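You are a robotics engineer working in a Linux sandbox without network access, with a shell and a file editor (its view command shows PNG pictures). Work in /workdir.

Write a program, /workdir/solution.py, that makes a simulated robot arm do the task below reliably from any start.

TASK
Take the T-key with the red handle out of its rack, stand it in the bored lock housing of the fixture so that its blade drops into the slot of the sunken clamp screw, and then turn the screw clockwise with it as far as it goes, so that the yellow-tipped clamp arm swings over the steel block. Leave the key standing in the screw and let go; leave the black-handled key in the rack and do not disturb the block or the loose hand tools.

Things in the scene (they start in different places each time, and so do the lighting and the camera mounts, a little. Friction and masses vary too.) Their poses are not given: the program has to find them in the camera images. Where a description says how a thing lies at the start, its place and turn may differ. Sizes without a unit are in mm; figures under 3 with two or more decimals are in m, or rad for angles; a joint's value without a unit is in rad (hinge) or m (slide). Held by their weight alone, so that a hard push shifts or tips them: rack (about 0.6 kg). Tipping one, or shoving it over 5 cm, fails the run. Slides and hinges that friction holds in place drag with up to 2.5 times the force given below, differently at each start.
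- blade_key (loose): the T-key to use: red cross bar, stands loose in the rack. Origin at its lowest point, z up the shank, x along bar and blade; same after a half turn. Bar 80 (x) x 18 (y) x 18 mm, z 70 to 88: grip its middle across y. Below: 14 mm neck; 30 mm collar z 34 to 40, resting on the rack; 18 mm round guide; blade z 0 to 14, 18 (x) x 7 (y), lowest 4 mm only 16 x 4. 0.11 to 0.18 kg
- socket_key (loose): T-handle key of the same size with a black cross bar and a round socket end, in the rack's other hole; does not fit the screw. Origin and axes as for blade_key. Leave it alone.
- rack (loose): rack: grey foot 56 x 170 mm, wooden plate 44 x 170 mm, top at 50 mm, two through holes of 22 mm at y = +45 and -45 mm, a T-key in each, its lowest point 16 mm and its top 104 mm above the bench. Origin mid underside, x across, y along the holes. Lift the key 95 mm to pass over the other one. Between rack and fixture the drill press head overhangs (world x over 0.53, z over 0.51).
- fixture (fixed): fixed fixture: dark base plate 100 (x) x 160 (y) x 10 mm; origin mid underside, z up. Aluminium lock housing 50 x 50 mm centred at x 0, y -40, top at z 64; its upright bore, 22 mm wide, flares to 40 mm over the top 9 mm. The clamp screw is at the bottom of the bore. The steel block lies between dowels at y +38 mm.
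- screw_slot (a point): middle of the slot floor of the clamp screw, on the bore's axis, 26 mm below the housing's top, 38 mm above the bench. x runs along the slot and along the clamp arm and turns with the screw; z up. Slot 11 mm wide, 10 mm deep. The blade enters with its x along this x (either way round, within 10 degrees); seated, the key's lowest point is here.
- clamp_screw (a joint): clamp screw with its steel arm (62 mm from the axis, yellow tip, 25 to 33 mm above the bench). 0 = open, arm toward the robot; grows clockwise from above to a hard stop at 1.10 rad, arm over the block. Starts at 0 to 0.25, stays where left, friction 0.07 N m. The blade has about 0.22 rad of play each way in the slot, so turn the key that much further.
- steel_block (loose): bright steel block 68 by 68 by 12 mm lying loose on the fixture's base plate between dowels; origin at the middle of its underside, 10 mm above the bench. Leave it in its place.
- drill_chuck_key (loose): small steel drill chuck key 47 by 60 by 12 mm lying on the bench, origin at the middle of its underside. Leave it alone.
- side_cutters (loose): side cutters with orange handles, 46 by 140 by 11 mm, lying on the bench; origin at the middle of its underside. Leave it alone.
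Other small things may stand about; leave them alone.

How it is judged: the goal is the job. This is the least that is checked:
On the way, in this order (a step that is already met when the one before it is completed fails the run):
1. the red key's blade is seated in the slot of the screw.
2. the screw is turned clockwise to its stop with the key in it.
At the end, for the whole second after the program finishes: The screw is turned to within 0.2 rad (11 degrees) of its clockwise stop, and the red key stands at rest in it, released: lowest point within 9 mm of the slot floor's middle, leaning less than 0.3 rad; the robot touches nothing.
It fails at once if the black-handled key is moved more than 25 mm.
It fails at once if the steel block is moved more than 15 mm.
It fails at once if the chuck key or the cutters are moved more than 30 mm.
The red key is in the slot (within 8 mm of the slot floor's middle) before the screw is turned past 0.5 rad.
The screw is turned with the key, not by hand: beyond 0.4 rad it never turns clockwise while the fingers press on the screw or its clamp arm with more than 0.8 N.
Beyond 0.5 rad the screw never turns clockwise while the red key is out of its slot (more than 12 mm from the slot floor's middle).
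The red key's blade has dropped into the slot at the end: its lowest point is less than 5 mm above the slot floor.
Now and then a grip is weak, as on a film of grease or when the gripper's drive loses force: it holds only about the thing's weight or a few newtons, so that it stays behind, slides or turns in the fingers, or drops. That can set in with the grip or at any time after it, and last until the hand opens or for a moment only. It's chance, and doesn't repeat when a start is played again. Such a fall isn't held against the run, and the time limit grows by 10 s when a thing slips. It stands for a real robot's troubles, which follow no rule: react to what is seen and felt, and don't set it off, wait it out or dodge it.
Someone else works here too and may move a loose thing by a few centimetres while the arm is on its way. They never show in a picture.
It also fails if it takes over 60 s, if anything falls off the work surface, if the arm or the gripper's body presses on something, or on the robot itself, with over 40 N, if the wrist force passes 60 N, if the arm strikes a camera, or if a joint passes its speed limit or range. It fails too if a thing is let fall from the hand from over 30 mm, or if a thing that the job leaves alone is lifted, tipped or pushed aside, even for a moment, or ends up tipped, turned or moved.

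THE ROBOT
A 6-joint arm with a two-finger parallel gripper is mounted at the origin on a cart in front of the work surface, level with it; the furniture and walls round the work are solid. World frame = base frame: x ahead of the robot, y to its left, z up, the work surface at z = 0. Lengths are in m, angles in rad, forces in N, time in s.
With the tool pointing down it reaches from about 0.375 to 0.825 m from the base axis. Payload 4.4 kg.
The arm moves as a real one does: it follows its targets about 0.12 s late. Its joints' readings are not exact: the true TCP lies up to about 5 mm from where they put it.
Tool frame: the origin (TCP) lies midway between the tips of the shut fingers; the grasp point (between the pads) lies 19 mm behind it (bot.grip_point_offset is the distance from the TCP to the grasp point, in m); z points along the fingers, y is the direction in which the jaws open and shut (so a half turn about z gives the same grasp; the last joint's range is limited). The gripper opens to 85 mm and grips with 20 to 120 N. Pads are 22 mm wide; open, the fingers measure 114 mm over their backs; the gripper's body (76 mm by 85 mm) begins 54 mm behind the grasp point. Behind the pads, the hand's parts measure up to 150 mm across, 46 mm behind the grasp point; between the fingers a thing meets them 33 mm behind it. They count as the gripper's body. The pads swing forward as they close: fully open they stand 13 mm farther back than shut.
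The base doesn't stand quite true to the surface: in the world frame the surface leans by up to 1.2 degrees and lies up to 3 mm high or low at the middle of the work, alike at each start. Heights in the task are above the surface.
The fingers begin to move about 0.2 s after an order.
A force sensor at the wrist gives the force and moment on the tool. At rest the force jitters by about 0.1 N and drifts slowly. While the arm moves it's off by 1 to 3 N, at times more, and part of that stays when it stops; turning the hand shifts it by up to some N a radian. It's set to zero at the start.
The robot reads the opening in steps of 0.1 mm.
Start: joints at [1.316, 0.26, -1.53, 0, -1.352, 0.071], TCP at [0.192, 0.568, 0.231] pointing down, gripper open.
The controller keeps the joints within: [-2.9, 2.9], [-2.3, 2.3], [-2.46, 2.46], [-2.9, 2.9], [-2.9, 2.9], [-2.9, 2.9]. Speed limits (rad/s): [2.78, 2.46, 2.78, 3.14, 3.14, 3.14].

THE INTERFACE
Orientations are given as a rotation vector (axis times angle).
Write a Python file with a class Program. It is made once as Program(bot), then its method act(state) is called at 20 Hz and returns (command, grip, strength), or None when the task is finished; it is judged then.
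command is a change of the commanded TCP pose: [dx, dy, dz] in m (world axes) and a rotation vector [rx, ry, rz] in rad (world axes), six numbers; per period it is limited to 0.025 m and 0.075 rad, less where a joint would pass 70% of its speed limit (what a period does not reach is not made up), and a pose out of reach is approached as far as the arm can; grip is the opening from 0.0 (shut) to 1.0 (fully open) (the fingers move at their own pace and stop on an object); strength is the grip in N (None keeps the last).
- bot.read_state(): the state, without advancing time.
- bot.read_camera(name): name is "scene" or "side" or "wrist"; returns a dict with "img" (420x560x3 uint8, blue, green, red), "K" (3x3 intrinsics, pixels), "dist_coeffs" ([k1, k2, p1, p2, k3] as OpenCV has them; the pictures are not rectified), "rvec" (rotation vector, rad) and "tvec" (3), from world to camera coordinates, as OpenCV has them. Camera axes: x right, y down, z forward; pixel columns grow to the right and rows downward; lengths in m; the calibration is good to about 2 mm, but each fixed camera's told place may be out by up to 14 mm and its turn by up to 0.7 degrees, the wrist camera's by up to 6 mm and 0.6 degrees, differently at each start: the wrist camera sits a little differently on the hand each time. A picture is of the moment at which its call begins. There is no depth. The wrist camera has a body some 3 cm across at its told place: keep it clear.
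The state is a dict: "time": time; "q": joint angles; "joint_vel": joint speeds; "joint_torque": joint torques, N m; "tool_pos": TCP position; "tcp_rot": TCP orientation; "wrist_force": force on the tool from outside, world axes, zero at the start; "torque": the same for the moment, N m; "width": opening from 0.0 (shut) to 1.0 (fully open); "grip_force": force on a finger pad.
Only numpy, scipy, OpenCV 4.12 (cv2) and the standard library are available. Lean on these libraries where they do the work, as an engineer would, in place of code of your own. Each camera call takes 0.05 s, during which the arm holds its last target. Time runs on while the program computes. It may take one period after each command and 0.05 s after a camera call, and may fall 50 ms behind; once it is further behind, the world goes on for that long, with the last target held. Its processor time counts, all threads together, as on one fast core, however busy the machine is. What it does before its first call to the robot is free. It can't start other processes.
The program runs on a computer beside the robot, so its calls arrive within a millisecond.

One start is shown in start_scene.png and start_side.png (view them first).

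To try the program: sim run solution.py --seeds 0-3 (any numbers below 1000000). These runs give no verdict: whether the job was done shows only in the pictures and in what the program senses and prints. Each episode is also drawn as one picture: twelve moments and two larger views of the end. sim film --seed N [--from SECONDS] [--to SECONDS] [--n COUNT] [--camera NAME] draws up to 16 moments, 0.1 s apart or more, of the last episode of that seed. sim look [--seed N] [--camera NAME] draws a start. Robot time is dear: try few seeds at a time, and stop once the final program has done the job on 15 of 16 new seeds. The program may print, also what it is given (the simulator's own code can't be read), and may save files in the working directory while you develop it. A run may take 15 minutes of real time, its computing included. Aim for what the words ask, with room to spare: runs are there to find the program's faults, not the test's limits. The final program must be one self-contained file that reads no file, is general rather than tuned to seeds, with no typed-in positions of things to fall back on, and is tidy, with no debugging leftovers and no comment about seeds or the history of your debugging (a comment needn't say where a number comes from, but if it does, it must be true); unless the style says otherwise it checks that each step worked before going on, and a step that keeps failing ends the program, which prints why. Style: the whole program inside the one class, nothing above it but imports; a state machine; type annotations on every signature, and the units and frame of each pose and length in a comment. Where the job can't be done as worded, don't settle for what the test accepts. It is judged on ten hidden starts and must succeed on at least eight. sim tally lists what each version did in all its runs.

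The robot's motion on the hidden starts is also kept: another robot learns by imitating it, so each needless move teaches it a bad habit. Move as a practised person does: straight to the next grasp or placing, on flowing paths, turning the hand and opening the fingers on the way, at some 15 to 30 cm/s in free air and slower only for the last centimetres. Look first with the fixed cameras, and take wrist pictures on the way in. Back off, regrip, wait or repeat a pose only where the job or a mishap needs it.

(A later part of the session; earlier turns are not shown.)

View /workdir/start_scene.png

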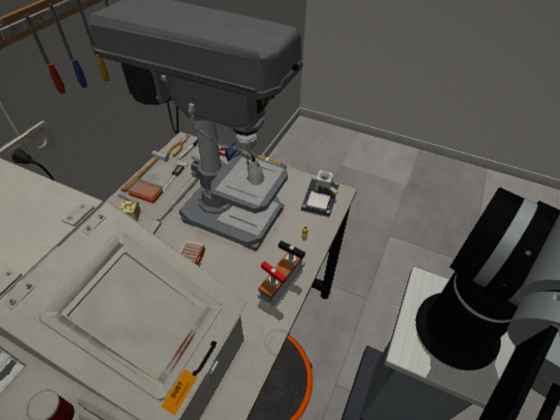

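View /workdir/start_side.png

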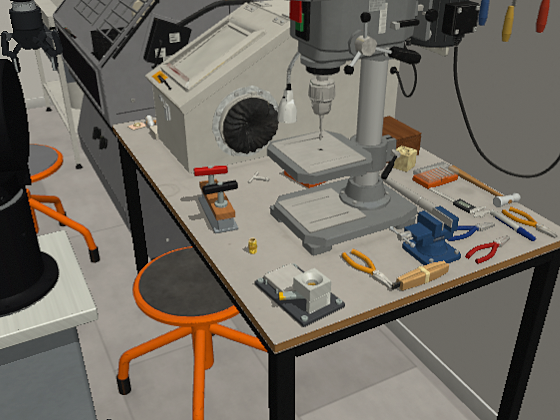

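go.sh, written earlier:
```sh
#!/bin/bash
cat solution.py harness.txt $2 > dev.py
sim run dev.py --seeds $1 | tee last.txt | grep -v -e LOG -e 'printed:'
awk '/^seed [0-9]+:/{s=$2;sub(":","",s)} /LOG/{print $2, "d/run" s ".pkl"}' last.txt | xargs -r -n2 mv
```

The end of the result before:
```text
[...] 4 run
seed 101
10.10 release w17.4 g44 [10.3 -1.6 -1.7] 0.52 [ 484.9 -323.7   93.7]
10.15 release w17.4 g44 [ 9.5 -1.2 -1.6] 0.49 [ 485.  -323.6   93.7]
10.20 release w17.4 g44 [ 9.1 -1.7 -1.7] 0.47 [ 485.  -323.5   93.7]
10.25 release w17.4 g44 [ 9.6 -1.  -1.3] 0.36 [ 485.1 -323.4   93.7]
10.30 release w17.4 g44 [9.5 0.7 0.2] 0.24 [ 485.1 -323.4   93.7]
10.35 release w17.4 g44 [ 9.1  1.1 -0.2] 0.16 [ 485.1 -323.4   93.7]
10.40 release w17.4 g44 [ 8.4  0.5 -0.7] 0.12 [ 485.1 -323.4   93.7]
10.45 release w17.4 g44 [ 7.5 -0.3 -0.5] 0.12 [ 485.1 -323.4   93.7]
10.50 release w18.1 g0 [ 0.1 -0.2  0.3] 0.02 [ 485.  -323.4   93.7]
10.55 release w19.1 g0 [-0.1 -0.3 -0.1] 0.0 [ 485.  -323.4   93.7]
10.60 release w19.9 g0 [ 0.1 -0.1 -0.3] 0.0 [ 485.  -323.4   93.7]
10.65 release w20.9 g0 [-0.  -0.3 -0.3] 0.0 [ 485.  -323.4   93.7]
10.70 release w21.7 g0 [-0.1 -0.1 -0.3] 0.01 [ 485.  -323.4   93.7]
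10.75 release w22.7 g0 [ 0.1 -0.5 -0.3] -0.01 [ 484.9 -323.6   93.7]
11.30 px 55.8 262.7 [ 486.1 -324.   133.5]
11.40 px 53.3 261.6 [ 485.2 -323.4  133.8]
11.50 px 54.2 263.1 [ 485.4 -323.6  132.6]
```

```bash
cd /workdir && sim run solution.py --seeds 200-203 | grep -v printed:
```

```text
seed 200: ran (13.36 s, 0.16 s of it while the program computed)
  peaks (forces smoothed over 0.04 s; joint_speed as a share of its limit): {'wrist_N': 17.87, 'joint_speed': 0.35}
    Done: the screw is at its stop and the key stands in it.
seed 201: ran (11.99 s, 0.19 s of it while the program computed)
  peaks (forces smoothed over 0.04 s; joint_speed as a share of its limit): {'wrist_N': 44.93, 'joint_speed': 0.24}
    Trying again: the key came down beside the bore.
    Trying again: the key came down beside the bore.
    Trying again: the key came down beside the bore.
    Stopped: the key came down beside the bore, 4 times.
seed 202: ran (13.07 s, 0.12 s of it while the program computed)
  peaks (forces smoothed over 0.04 s; joint_speed as a share of its limit): {'wrist_N': 12.69, 'joint_speed': 0.35}
    Done: the screw is at its stop and the key stands in it.
seed 203: ran (14.89 s, 0.24 s of it while the program computed)
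  peaks (forces smoothed over 0.04 s; joint_speed as a share of its limit): {'wrist_N': 21.08, 'joint_speed': 0.35}
    Trying again: the key caught on the rim of the bore.
    Trying again: the key has shifted in the fingers.
    Done: the screw is at its stop and the key stands in it.
seed 200 drawn, picture: /workdir/pics/film_77_200.png
seed 201 drawn, picture: /workdir/pics/film_77_201.png
seed 202 drawn, picture: /workdir/pics/film_77_202.png
seed 203 drawn, picture: /workdir/pics/film_77_203.png
4 run
```

View /workdir/pics/film_77_201.png

```bash
cd /workdir && sim film --seed 201 --from 3.2 --to 10.7 --n 16 --camera wrist; sim film --seed 201 --from 6.5 --to 10.9 --n 12 --camera side
```

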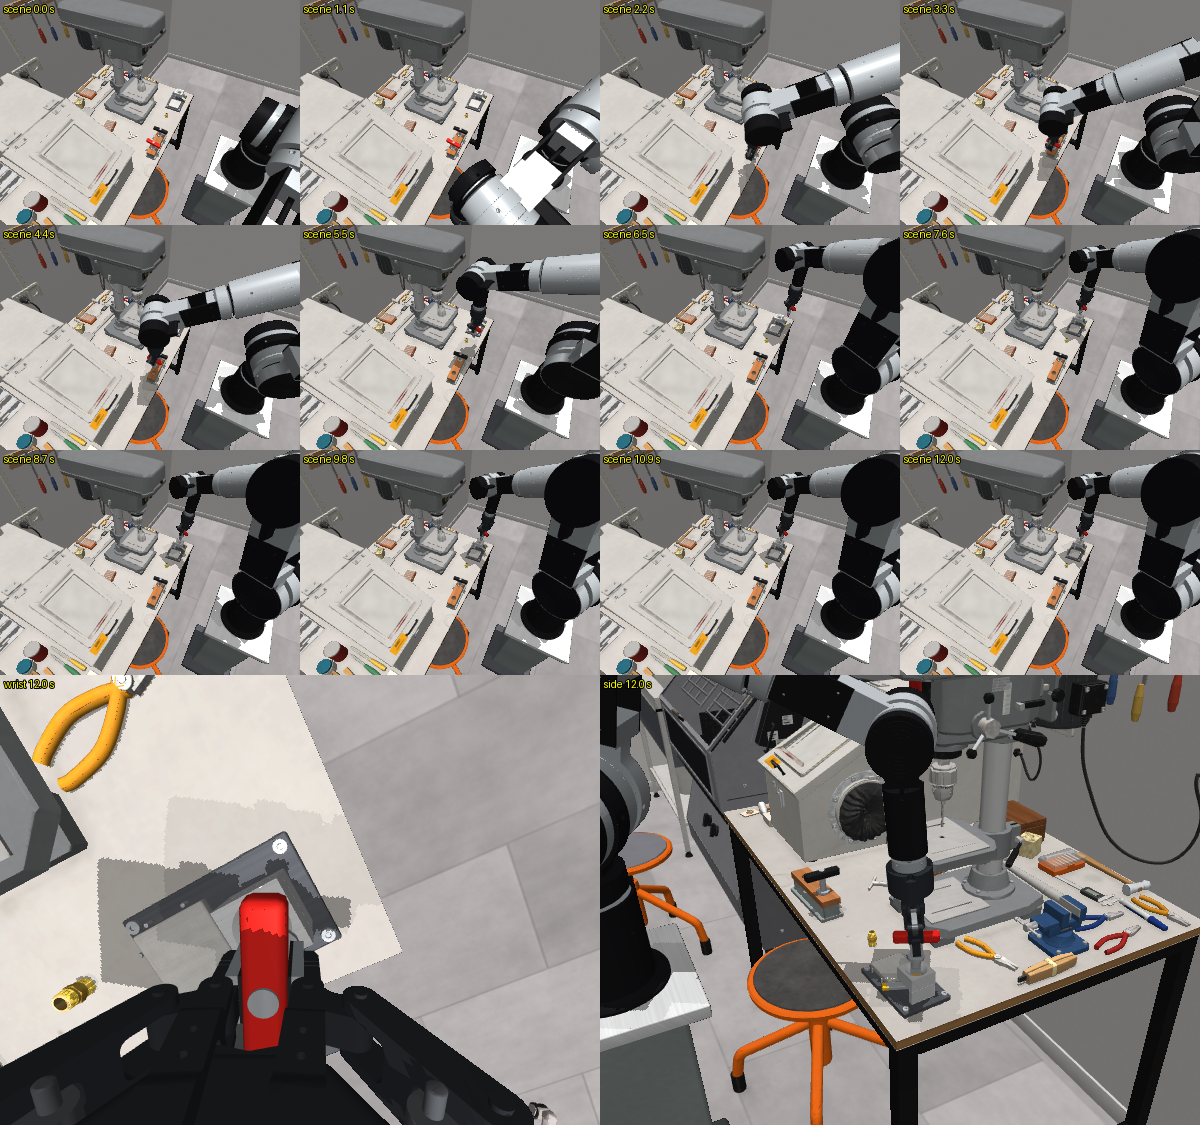

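```text
picture: /workdir/pics/part_2_201.png
picture: /workdir/pics/part_3_201.png
```

View /workdir/pics/part_2_201.png

```bash
cd /workdir && sed -i 's/"back_off"/"nudge"/' harness.txt && ./go.sh 201-201; cat tp.py u.py; python3 tp.py 201 6.8 11 1
```

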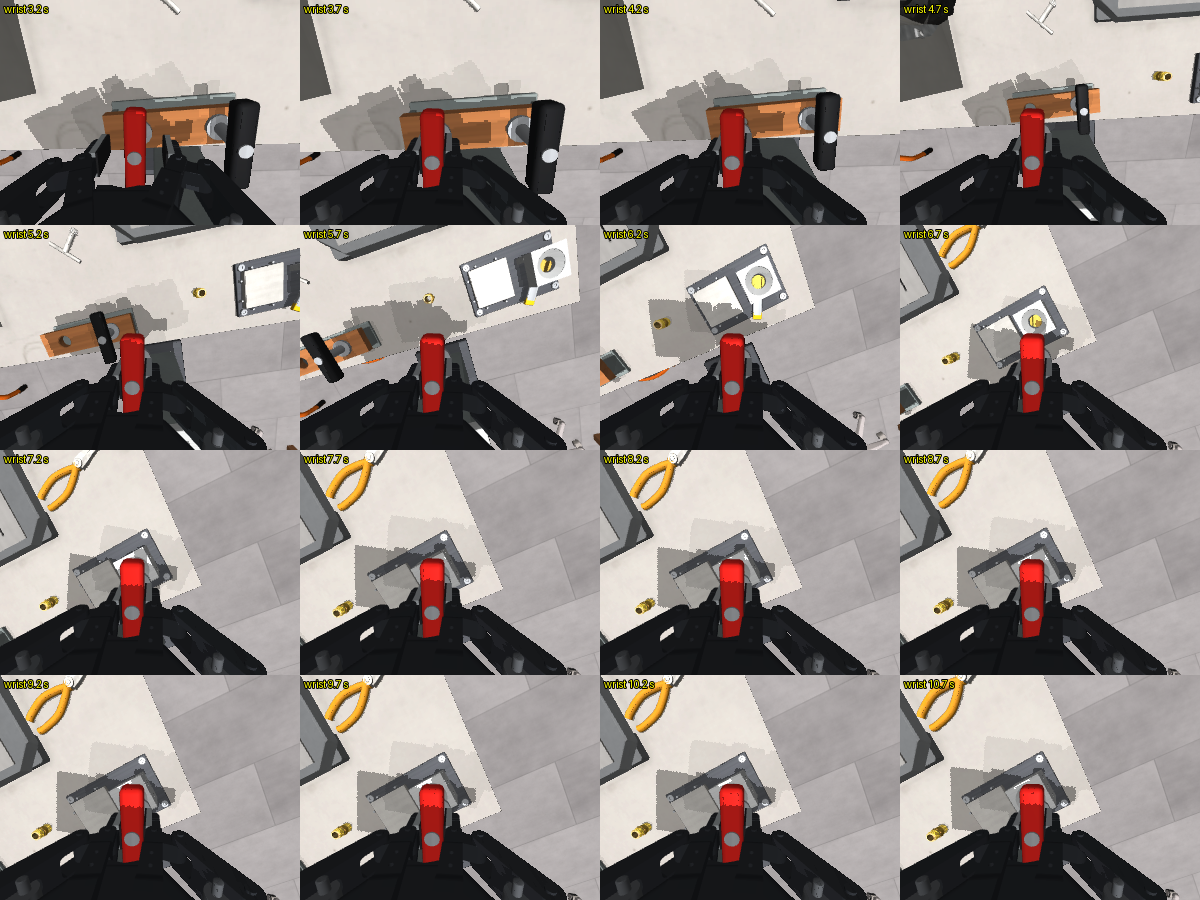

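```text
seed 201: ran (12.79 s, 0.14 s of it while the program computed)
  peaks (forces smoothed over 0.04 s; joint_speed as a share of its limit): {'wrist_N': 44.51, 'joint_speed': 0.24}
    0.00 reach [0.1919 0.5681 0.2307] w84.9 
    3.04 grasp [0.4446 0.1348 0.0749] w52.0 
    3.49 carry [0.4448 0.1332 0.0613] w17.7 (array([ 0.4456,  0.1335,  0.0895, -0.0369]), array([  0.4,   0. , -28.3]), array([ 1.4,  0. , -3.8]))
    6.99 insert [ 0.4679 -0.3197  0.1409] w17.7 (array([ 0.4849, -0.3237,  0.0418]), 2, array([2.64, 2.66, 2.48]))
    Trying again: the key came down beside the bore.
    7.69 nudge [ 0.4826 -0.3224  0.1158] w17.7 (array([ 1.4,  0.1, 23.5]), 1.29, array([-8.2,  5.9, 52.8]), 0.05, array([-2. ,  1.5, -0. ]))
    8.44 insert [ 0.4791 -0.3209  0.1251] w17.7 (array([ 0.4849, -0.3237,  0.0418]), 2, array([2.64, 2.66, 2.48]))
    Trying again: the key caught on the rim of the bore.
    8.84 nudge [ 0.4759 -0.3204  0.1151] w17.7 (array([-4.7,  2.4, 22.8]), 1.29, array([ 0.3,  3.2, 16.2]), 0.03, array([-1.9,  2.4, -0. ]))
    9.04 insert [ 0.4784 -0.3196  0.113 ] w17.7 (array([ 0.4849, -0.3237,  0.0418]), 2, array([2.64, 2.66, 2.48]))
    Trying again: the key caught on the rim of the bore.
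    9.44 nudge [ 0.4822 -0.3203  0.1151] w17.7 (array([ 0.6,  2.1, 22.7]), 1.29, array([-2. ,  1.8, 14.5]), -0.01, array([-2.6,  3.1, -0. ]))
    9.99 insert [ 0.4797 -0.3189  0.1175] w17.7 (array([ 0.4849, -0.3237,  0.0418]), 2, array([2.64, 2.66, 2.48]))
    Trying again: the key caught on the rim of the bore.
    10.39 nudge [ 0.4781 -0.3194  0.1114] w17.7 (array([-3.5,  3.3, 19. ]), 1.29, array([ 1.3,  2.7, 20.2]), 0.02, array([-2.2,  4. , -0. ]))
    11.14 insert [ 0.4807 -0.3189  0.1133] w17.7 (array([ 0.4849, -0.3237,  0.0418]), 2, array([2.64, 2.66, 2.48]))
    Stopped: the key caught on the rim of the bore, 4 times.
    11.49 None [ 0.4796 -0.3155  0.1105] w17.7 ([], 2.47656762812594)
seed 201 drawn, picture: /workdir/pics/film_78_201.png
1 run
import sys
from u import *
from t import tool
from solution import Program
p=Program(None)
L=load(f'd/run{sys.argv[1]}.pkl');a,b=map(float,sys.argv[2:4]);k=int(sys.argv[4]) if len(sys.argv)>4 else 1
p.fixture=L[-1][7]
for l in [l for l in L if a<=l[0]['time']<=b][::k]:
    s=l[0];p.held=l[6];p.tool=l[1];c=p.tip()-p.slot();p.tool=T=tool(s)
    print('%.2f %-7s'%(s['time'],l[2]),((p.tip()-p.slot())*1e3).round(1),(c*1e3).round(1),'lean',(-T[:2,2]).round(3),'yaw %.2f'%np.arctan2(T[1,0],T[0,0]),s['wrist_force'].round(1),s['torque'][2].round(2),'w%.1f g%.0f'%(s['width']*85,s['grip_force']),''.join(n[:2] for n in l[3]))
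import pickle,numpy as np,cv2
from scipy.spatial.transform import Rotation as R
np.set_printoptions(precision=4,suppress=True,linewidth=150)
def proj(c,P):
    return cv2.projectPoints(np.asarray(P,float).reshape(-1,3),np.array(c['rvec']),np.array(c['tvec']),np.array(c['K']),np.array(c['dist_coeffs']))[0].reshape(-1,2)
def ray(c,uv):
    n=cv2.undistortPoints(np.array(uv,float).reshape(-1,1,2),np.array(c['K']),np.array(c['dist_coeffs'])).reshape(-1,2)
    Rm=R.from_rotvec(c['rvec']).as_matrix()
    return -Rm.T@c['tvec'],np.c_[n,np.ones(len(n))]@Rm
def bp(c,uv,z):
    C,d=ray(c,uv);return C+d*((z-C[2])/d[:,2:3])
def ortho(c,x0,x1,y0,y1,z,res):
    xs=np.arange(x1,x0,-res);ys=np.arange(y1,y0,-res)
    X,Y=np.meshgrid(xs,ys,indexing='ij')
    uv=proj(c,np.c_[X.ravel(),Y.ravel(),np.full(X.size,z)]).reshape(X.shape+(2,)).astype(np.float32)
    return cv2.remap(c['img'],uv,None,cv2.INTER_LINEAR)
D=[pickle.load(open(f'd/start{i}.pkl','rb')) for i in range(24)]
def load(fn):
    L=[];f=open(fn,'rb')
    while 1:
        try:L.append(pickle.load(f))
        except Exception:return L
def grid(ims,n,fn,s=1):
    ims=list(ims)
    while len(ims)%n: ims.append(ims[0]*0)
    cv2.imwrite(fn,cv2.resize(np.vstack([np.hstack(ims[i:i+n]) for i in range(0,len(ims),n)]),None,fx=s,fy=s,interpolation=cv2.INTER_AREA))
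6.84 carry   [-23.9   7.9  55.6] [-7.5  3.7 48.8] lean [-0.128  0.02 ] yaw -0.44 [-0.1 -0.1 -1.7] -0.0 w17.7 g23 
6.89 carry   [-19.1   6.1  53.5] [-3.9  2.4 47.5] lean [-0.132  0.019] yaw -0.44 [ 0.9  0.7 -1.3] -0.01 w17.7 g23 
6.94 carry   [-14.2   4.4  51.3] [-1.3  1.5 46.6] lean [-0.135  0.018] yaw -0.44 [ 0.4 -0.4 -1.8] 0.0 w17.7 g23 
6.99 carry   [-9.6  2.9 49. ] [-1.1  1.3 44.7] lean [-0.137  0.018] yaw -0.44 [ 0.1 -0.7 -1.5] -0.01 w17.7 g23 
7.04 insert  [-5.8  1.9 46.6] [ 0.3  0.8 42.3] lean [-0.139  0.016] yaw -0.44 [ 0.9 -0.8 -1.6] -0.01 w17.7 g23 
7.09 insert  [-3.5  1.5 44.5] [ 0.5  0.7 40. ] lean [-0.138  0.015] yaw -0.44 [ 1.1 -0.7 -1.8] -0.02 w17.7 g23 
7.14 insert  [-1.8  2.  42.5] [ 0.5  0.6 38. ] lean [-0.135  0.014] yaw -0.44 [ 0.2  0.2 -1.9] -0.01 w17.7 g23 
7.19 insert  [ 0.2  2.7 40.9] [ 0.4  0.6 36. ] lean [-0.134  0.012] yaw -0.44 [ 0.6  0.6 -1.1] -0.01 w17.7 g23 
7.24 insert  [ 1.8  2.4 39.6] [ 0.4  0.6 34. ] lean [-0.13   0.013] yaw -0.44 [ 0.7  0.1 -1.4] -0.01 w17.7 g23 
7.29 insert  [ 2.9  1.3 38.5] [ 0.4  0.5 32. ] lean [-0.126  0.017] yaw -0.44 [ 0.   0.1 -1.4] -0.01 w17.7 g23 
7.34 insert  [ 3.7  0.5 37.2] [ 0.4  0.5 30. ] lean [-0.12   0.019] yaw -0.44 [ 0.9 -0.2 -1.2] -0.0 w17.7 g23 
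7.39 insert  [ 3.3  0.7 35.5] [ 0.3  0.5 28. ] lean [-0.112  0.019] yaw -0.44 [ 0.4 -0.1 -0.9] -0.02 w17.7 g23 
7.44 insert  [ 2.8  0.7 33.6] [ 0.3  0.4 26. ] lean [-0.104  0.018] yaw -0.44 [-0.1  0.  -1.2] 0.0 w17.7 g23 
7.49 insert  [ 2.4  0.7 31.6] [ 0.5  0.4 24. ] lean [-0.096  0.018] yaw -0.44 [-0.3  0.2 -0.9] 0.01 w17.7 g23 
7.54 insert  [ 2.   0.7 29.4] [ 0.6  0.4 22. ] lean [-0.088  0.018] yaw -0.44 [-0.2  0.2 -0.5] -0.0 w17.7 g23 
7.59 insert  [ 1.6  0.7 27.1] [ 0.6  0.3 20. ] lean [-0.081  0.018] yaw -0.44 [ 0.2 -0.1 -1. ] -0.01 w17.7 g23 
7.64 insert  [ 1.3  0.7 24.9] [ 0.7  0.3 18. ] lean [-0.073  0.018] yaw -0.44 [ 0.5  0.3 -0.3] 0.01 w17.7 g23 
7.69 insert  [ 1.4  0.1 23.5] [-1.6  2.  31. ] lean [-0.065  0.019] yaw -0.44 [-8.2  5.2 51.3] 0.05 w17.7 g29 
7.74 nudge   [ 2.5 -0.6 22.8] [-1.6  2.  31. ] lean [-0.06  0.02] yaw -0.44 [-6.7  5.  45.1] 0.04 w17.7 g28 wr
7.84 nudge   [ 2.1  0.9 23.4] [-1.6  2.  31. ] lean [-0.067  0.017] yaw -0.43 [ 0.4 -0.4 -1.4] 0.0 w17.7 g22 
7.89 nudge   [ 0.6  2.5 25.6] [-1.6  2.  31. ] lean [-0.075  0.015] yaw -0.43 [-0.2  0.6 -1.3] -0.01 w17.7 g22 
7.94 nudge   [-0.7  3.1 28.6] [-1.6  2.  31. ] lean [-0.081  0.017] yaw -0.43 [-0.4  0.3 -1.5] -0.02 w17.7 g22 wr
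8.04 nudge   [ 0.1  2.7 34.4] [-1.6  2.  31. ] lean [-0.093  0.021] yaw -0.43 [-0.1  0.3 -1.2] -0.01 w17.7 g22 
8.09 nudge   [ 0.9  2.1 35.9] [-1.6  2.  31. ] lean [-0.097  0.022] yaw -0.43 [ 1.  -0.1 -0.5] -0.01 w17.7 g22 
8.14 nudge   [ 1.   1.8 35.9] [-1.6  2.  31. ] lean [-0.098  0.022] yaw -0.44 [ 0.5  0.  -1.4] -0.01 w17.7 g22 wr
8.24 nudge   [ 1.   1.3 35.7] [-1.6  2.  31. ] lean [-0.099  0.021] yaw -0.44 [ 0.6 -0.3 -0.9] -0.01 w17.7 g22 
8.29 nudge   [ 0.9  1.2 35.3] [-1.6  2.  31. ] lean [-0.099  0.021] yaw -0.44 [ 0.5 -0.1 -1. ] -0.02 w17.7 g22 
8.34 nudge   [ 0.6  1.1 34.7] [-1.6  2.  31. ] lean [-0.098  0.021] yaw -0.44 [ 0.9 -0.2 -0.8] -0.01 w17.7 g22 wr
8.44 nudge   [-0.6  1.7 32.9] [-1.6  2.  31. ] lean [-0.096  0.019] yaw -0.44 [ 0.4  0.2 -0.8] -0.01 w17.7 g22 
8.49 insert  [-1.2  2.  32.1] [-1.6  2.  30. ] lean [-0.095  0.018] yaw -0.44 [ 0.2 -0.1 -1.2] -0.01 w17.7 g22 
8.54 insert  [-1.6  2.2 31.6] [-1.6  1.9 29. ] lean [-0.094  0.018] yaw -0.44 [ 0.4 -0.1 -1.2] -0.02 w17.7 g22 
8.59 insert  [-1.7  2.3 31.2] [-1.6  1.9 28. ] lean [-0.093  0.017] yaw -0.44 [ 0.7  0.1 -0.6] -0.01 w17.7 g22 
8.64 insert  [-2.1  2.5 30.4] [-1.6  1.9 27. ] lean [-0.092  0.016] yaw -0.44 [ 0.3  0.2 -0.6] 0.01 w17.7 g22 
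8.69 insert  [-2.7  2.9 28.8] [-1.7  1.9 26. ] lean [-0.09   0.015] yaw -0.44 [ 0.5  0.3 -0.8] -0.0 w17.7 g22 
8.74 insert  [-3.6  3.5 26.5] [-1.6  1.9 25. ] lean [-0.086  0.013] yaw -0.44 [-0.4  0.3 -1.5] 0.01 w17.7 g22 
8.79 insert  [-4.6  3.3 24.3] [-1.5  1.9 24. ] lean [-0.082  0.012] yaw -0.44 [ 0.   0.1 -1.4] 0.01 w17.7 g22 
8.84 insert  [-4.7  2.4 22.8] [-1.4  2.9 23.8] lean [-0.078  0.014] yaw -0.44 [ 0.3  2.5 14.7] 0.03 w17.7 g25 
8.89 nudge   [-4.2  2.3 22. ] [-1.4  2.9 23.8] lean [-0.074  0.014] yaw -0.44 [ 1.3  0.6 -1.1] 0.03 w17.7 g22 wr
8.99 nudge   [-3.   2.7 20.8] [-1.4  2.9 23.8] lean [-0.069  0.014] yaw -0.44 [ 0.6 -0.1 -0.9] -0.01 w17.7 g22 
9.04 nudge   [-2.7  3.1 20.6] [-1.4  2.9 23.8] lean [-0.067  0.014] yaw -0.44 [ 0.8 -0.1 -1.5] -0.01 w17.7 g22 
9.09 insert  [-2.7  3.6 20.7] [-1.4  2.8 22.8] lean [-0.067  0.014] yaw -0.44 [ 0.4  0.1 -1.7] -0.01 w17.7 g22 
9.14 insert  [-2.8  3.8 20.7] [-1.3  2.8 21.8] lean [-0.066  0.014] yaw -0.44 [ 0.4  0.2 -1.8] -0.0 w17.7 g22 
9.19 insert  [-3.   3.9 20.8] [-1.3  2.8 20.8] lean [-0.065  0.014] yaw -0.44 [-0.1  0.2 -1.8] -0.01 w17.7 g22 
9.24 insert  [-2.8  3.7 21.5] [-1.2  2.8 19.8] lean [-0.064  0.016] yaw -0.44 [ 0.   0.  -1.5] 0.01 w17.7 g22 
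9.29 insert  [-2.   3.2 22.6] [-1.2  2.8 18.8] lean [-0.063  0.017] yaw -0.44 [ 0.2  0.5 -1.6] -0.03 w17.7 g22 
9.34 insert  [-0.8  2.7 23.4] [-1.2  2.7 17.8] lean [-0.063  0.019] yaw -0.44 [-0.   0.7 -1. ] 0.0 w17.7 g22 
9.39 insert  [ 0.1  2.3 23.4] [-1.2  2.7 16.8] lean [-0.061  0.02 ] yaw -0.44 [ 0.6  0.4 -0.6] -0.01 w17.7 g22 
9.44 insert  [ 0.6  2.1 22.7] [-2.2  3.5 23.7] lean [-0.058  0.02 ] yaw -0.44 [-2.   1.1 12.9] -0.01 w17.7 g24 
9.49 nudge   [ 0.7  1.8 21.8] [-2.2  3.5 23.7] lean [-0.053  0.021] yaw -0.44 [-7.2  5.5 50.5] 0.03 w17.7 g28 wr
9.59 nudge   [ 0.5  2.1 22. ] [-2.2  3.5 23.7] lean [-0.054  0.02 ] yaw -0.43 [-0.3 -0.5 -1. ] -0.01 w17.7 g22 
9.64 nudge   [-0.2  3.3 23. ] [-2.2  3.5 23.7] lean [-0.056  0.019] yaw -0.43 [-0.4  0.4 -1.1] -0.01 w17.7 g22 
9.69 nudge   [-0.1  4.  24. ] [-2.2  3.5 23.7] lean [-0.06   0.019] yaw -0.43 [ 0.2  0.3 -1.4] -0.0 w17.7 g22 wr
9.79 nudge   [-0.3  4.3 25.4] [-2.2  3.5 23.7] lean [-0.066  0.019] yaw -0.43 [-0.4  0.  -1.4] 0.0 w17.7 g22 
9.84 nudge   [-0.5  4.2 25.7] [-2.2  3.5 23.7] lean [-0.067  0.019] yaw -0.43 [ 0.2  0.2 -1.1] -0.01 w17.7 g22 
9.89 nudge   [-0.8  4.  25.6] [-2.2  3.5 23.7] lean [-0.068  0.019] yaw -0.43 [ 0.5 -0.1 -1.4] -0.01 w17.7 g22 wr
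9.99 nudge   [-1.3  3.7 25.1] [-2.2  3.5 23.7] lean [-0.068  0.019] yaw -0.44 [ 0.8 -0.4 -1.3] -0.02 w17.7 g22 
10.04 insert  [-1.5  3.6 24.9] [-2.1  3.5 22.7] lean [-0.068  0.018] yaw -0.44 [ 1.  -0.2 -1.4] -0.01 w17.7 g22 
10.09 insert  [-1.7  3.6 24.7] [-2.1  3.5 21.7] lean [-0.068  0.018] yaw -0.44 [ 1.   0.1 -1.6] -0.01 w17.7 g22 
10.14 insert  [-1.8  3.6 24.7] [-2.   3.5 20.7] lean [-0.068  0.018] yaw -0.44 [ 1.   0.  -1.5] -0.02 w17.7 g22 
10.19 insert  [-1.8  3.6 24.6] [-2.   3.4 19.7] lean [-0.068  0.018] yaw -0.44 [ 0.9 -0.1 -1.3] -0.01 w17.7 g22 
10.24 insert  [-2.   3.7 24.1] [-2.   3.4 18.7] lean [-0.068  0.018] yaw -0.44 [ 0.6  0.1 -0.7] 0.0 w17.7 g22 
10.29 insert  [-2.6  4.1 22.7] [-1.9  3.4 17.7] lean [-0.065  0.016] yaw -0.44 [ 0.3  0.5 -0.8] -0.01 w17.7 g22 
10.34 insert  [-3.3  4.1 20.7] [-1.9  3.4 16.7] lean [-0.062  0.015] yaw -0.44 [-0.1 -0.1 -1.2] -0.01 w17.7 g22 
10.39 insert  [-3.5  3.3 19. ] [-1.6  4.4 20.1] lean [-0.058  0.017] yaw -0.44 [ 1.3  2.  18.7] 0.02 w17.7 g25 
10.44 nudge   [-3.   2.6 18.1] [-1.6  4.4 20.1] lean [-0.054  0.017] yaw -0.44 [-0.4  3.6 33.4] 0.03 w17.7 g27 wr
10.54 nudge   [-1.8  2.5 17.5] [-1.6  4.4 20.1] lean [-0.053  0.017] yaw -0.44 [-0.3  3.  15.3] 0.03 w17.7 g24 
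10.59 nudge   [-1.7  2.5 17.7] [-1.6  4.4 20.1] lean [-0.053  0.017] yaw -0.44 [-0.5  3.5  5.3] 0.02 w17.7 g23 
10.64 nudge   [-1.5  2.4 18. ] [-1.6  4.4 20.1] lean [-0.054  0.017] yaw -0.44 [0.3 3.7 3.4] 0.02 w17.7 g23 wr
10.74 nudge   [-1.4  2.3 18.4] [-1.6  4.4 20.1] lean [-0.054  0.018] yaw -0.44 [0.6 3.2 1.3] 0.01 w17.7 g23 
10.79 nudge   [-1.2  2.2 18.8] [-1.6  4.4 20.1] lean [-0.055  0.018] yaw -0.44 [ 1.8  1.  -1.2] 0.03 w17.7 g22 
10.84 nudge   [-1.   2.1 19.3] [-1.6  4.4 20.1] lean [-0.056  0.019] yaw -0.44 [ 0.4  0.4 -1.3] 0.01 w17.7 g22 wr
10.94 nudge   [-0.7  2.3 20.3] [-1.6  4.4 20.1] lean [-0.057  0.019] yaw -0.44 [ 0.2  0.3 -1.3] -0.01 w17.7 g22 
10.99 nudge   [-0.8  2.7 20.5] [-1.6  4.4 20.1] lean [-0.057  0.019] yaw -0.44 [ 0.2 -0.1 -1.2] -0.01 w17.7 g22
```

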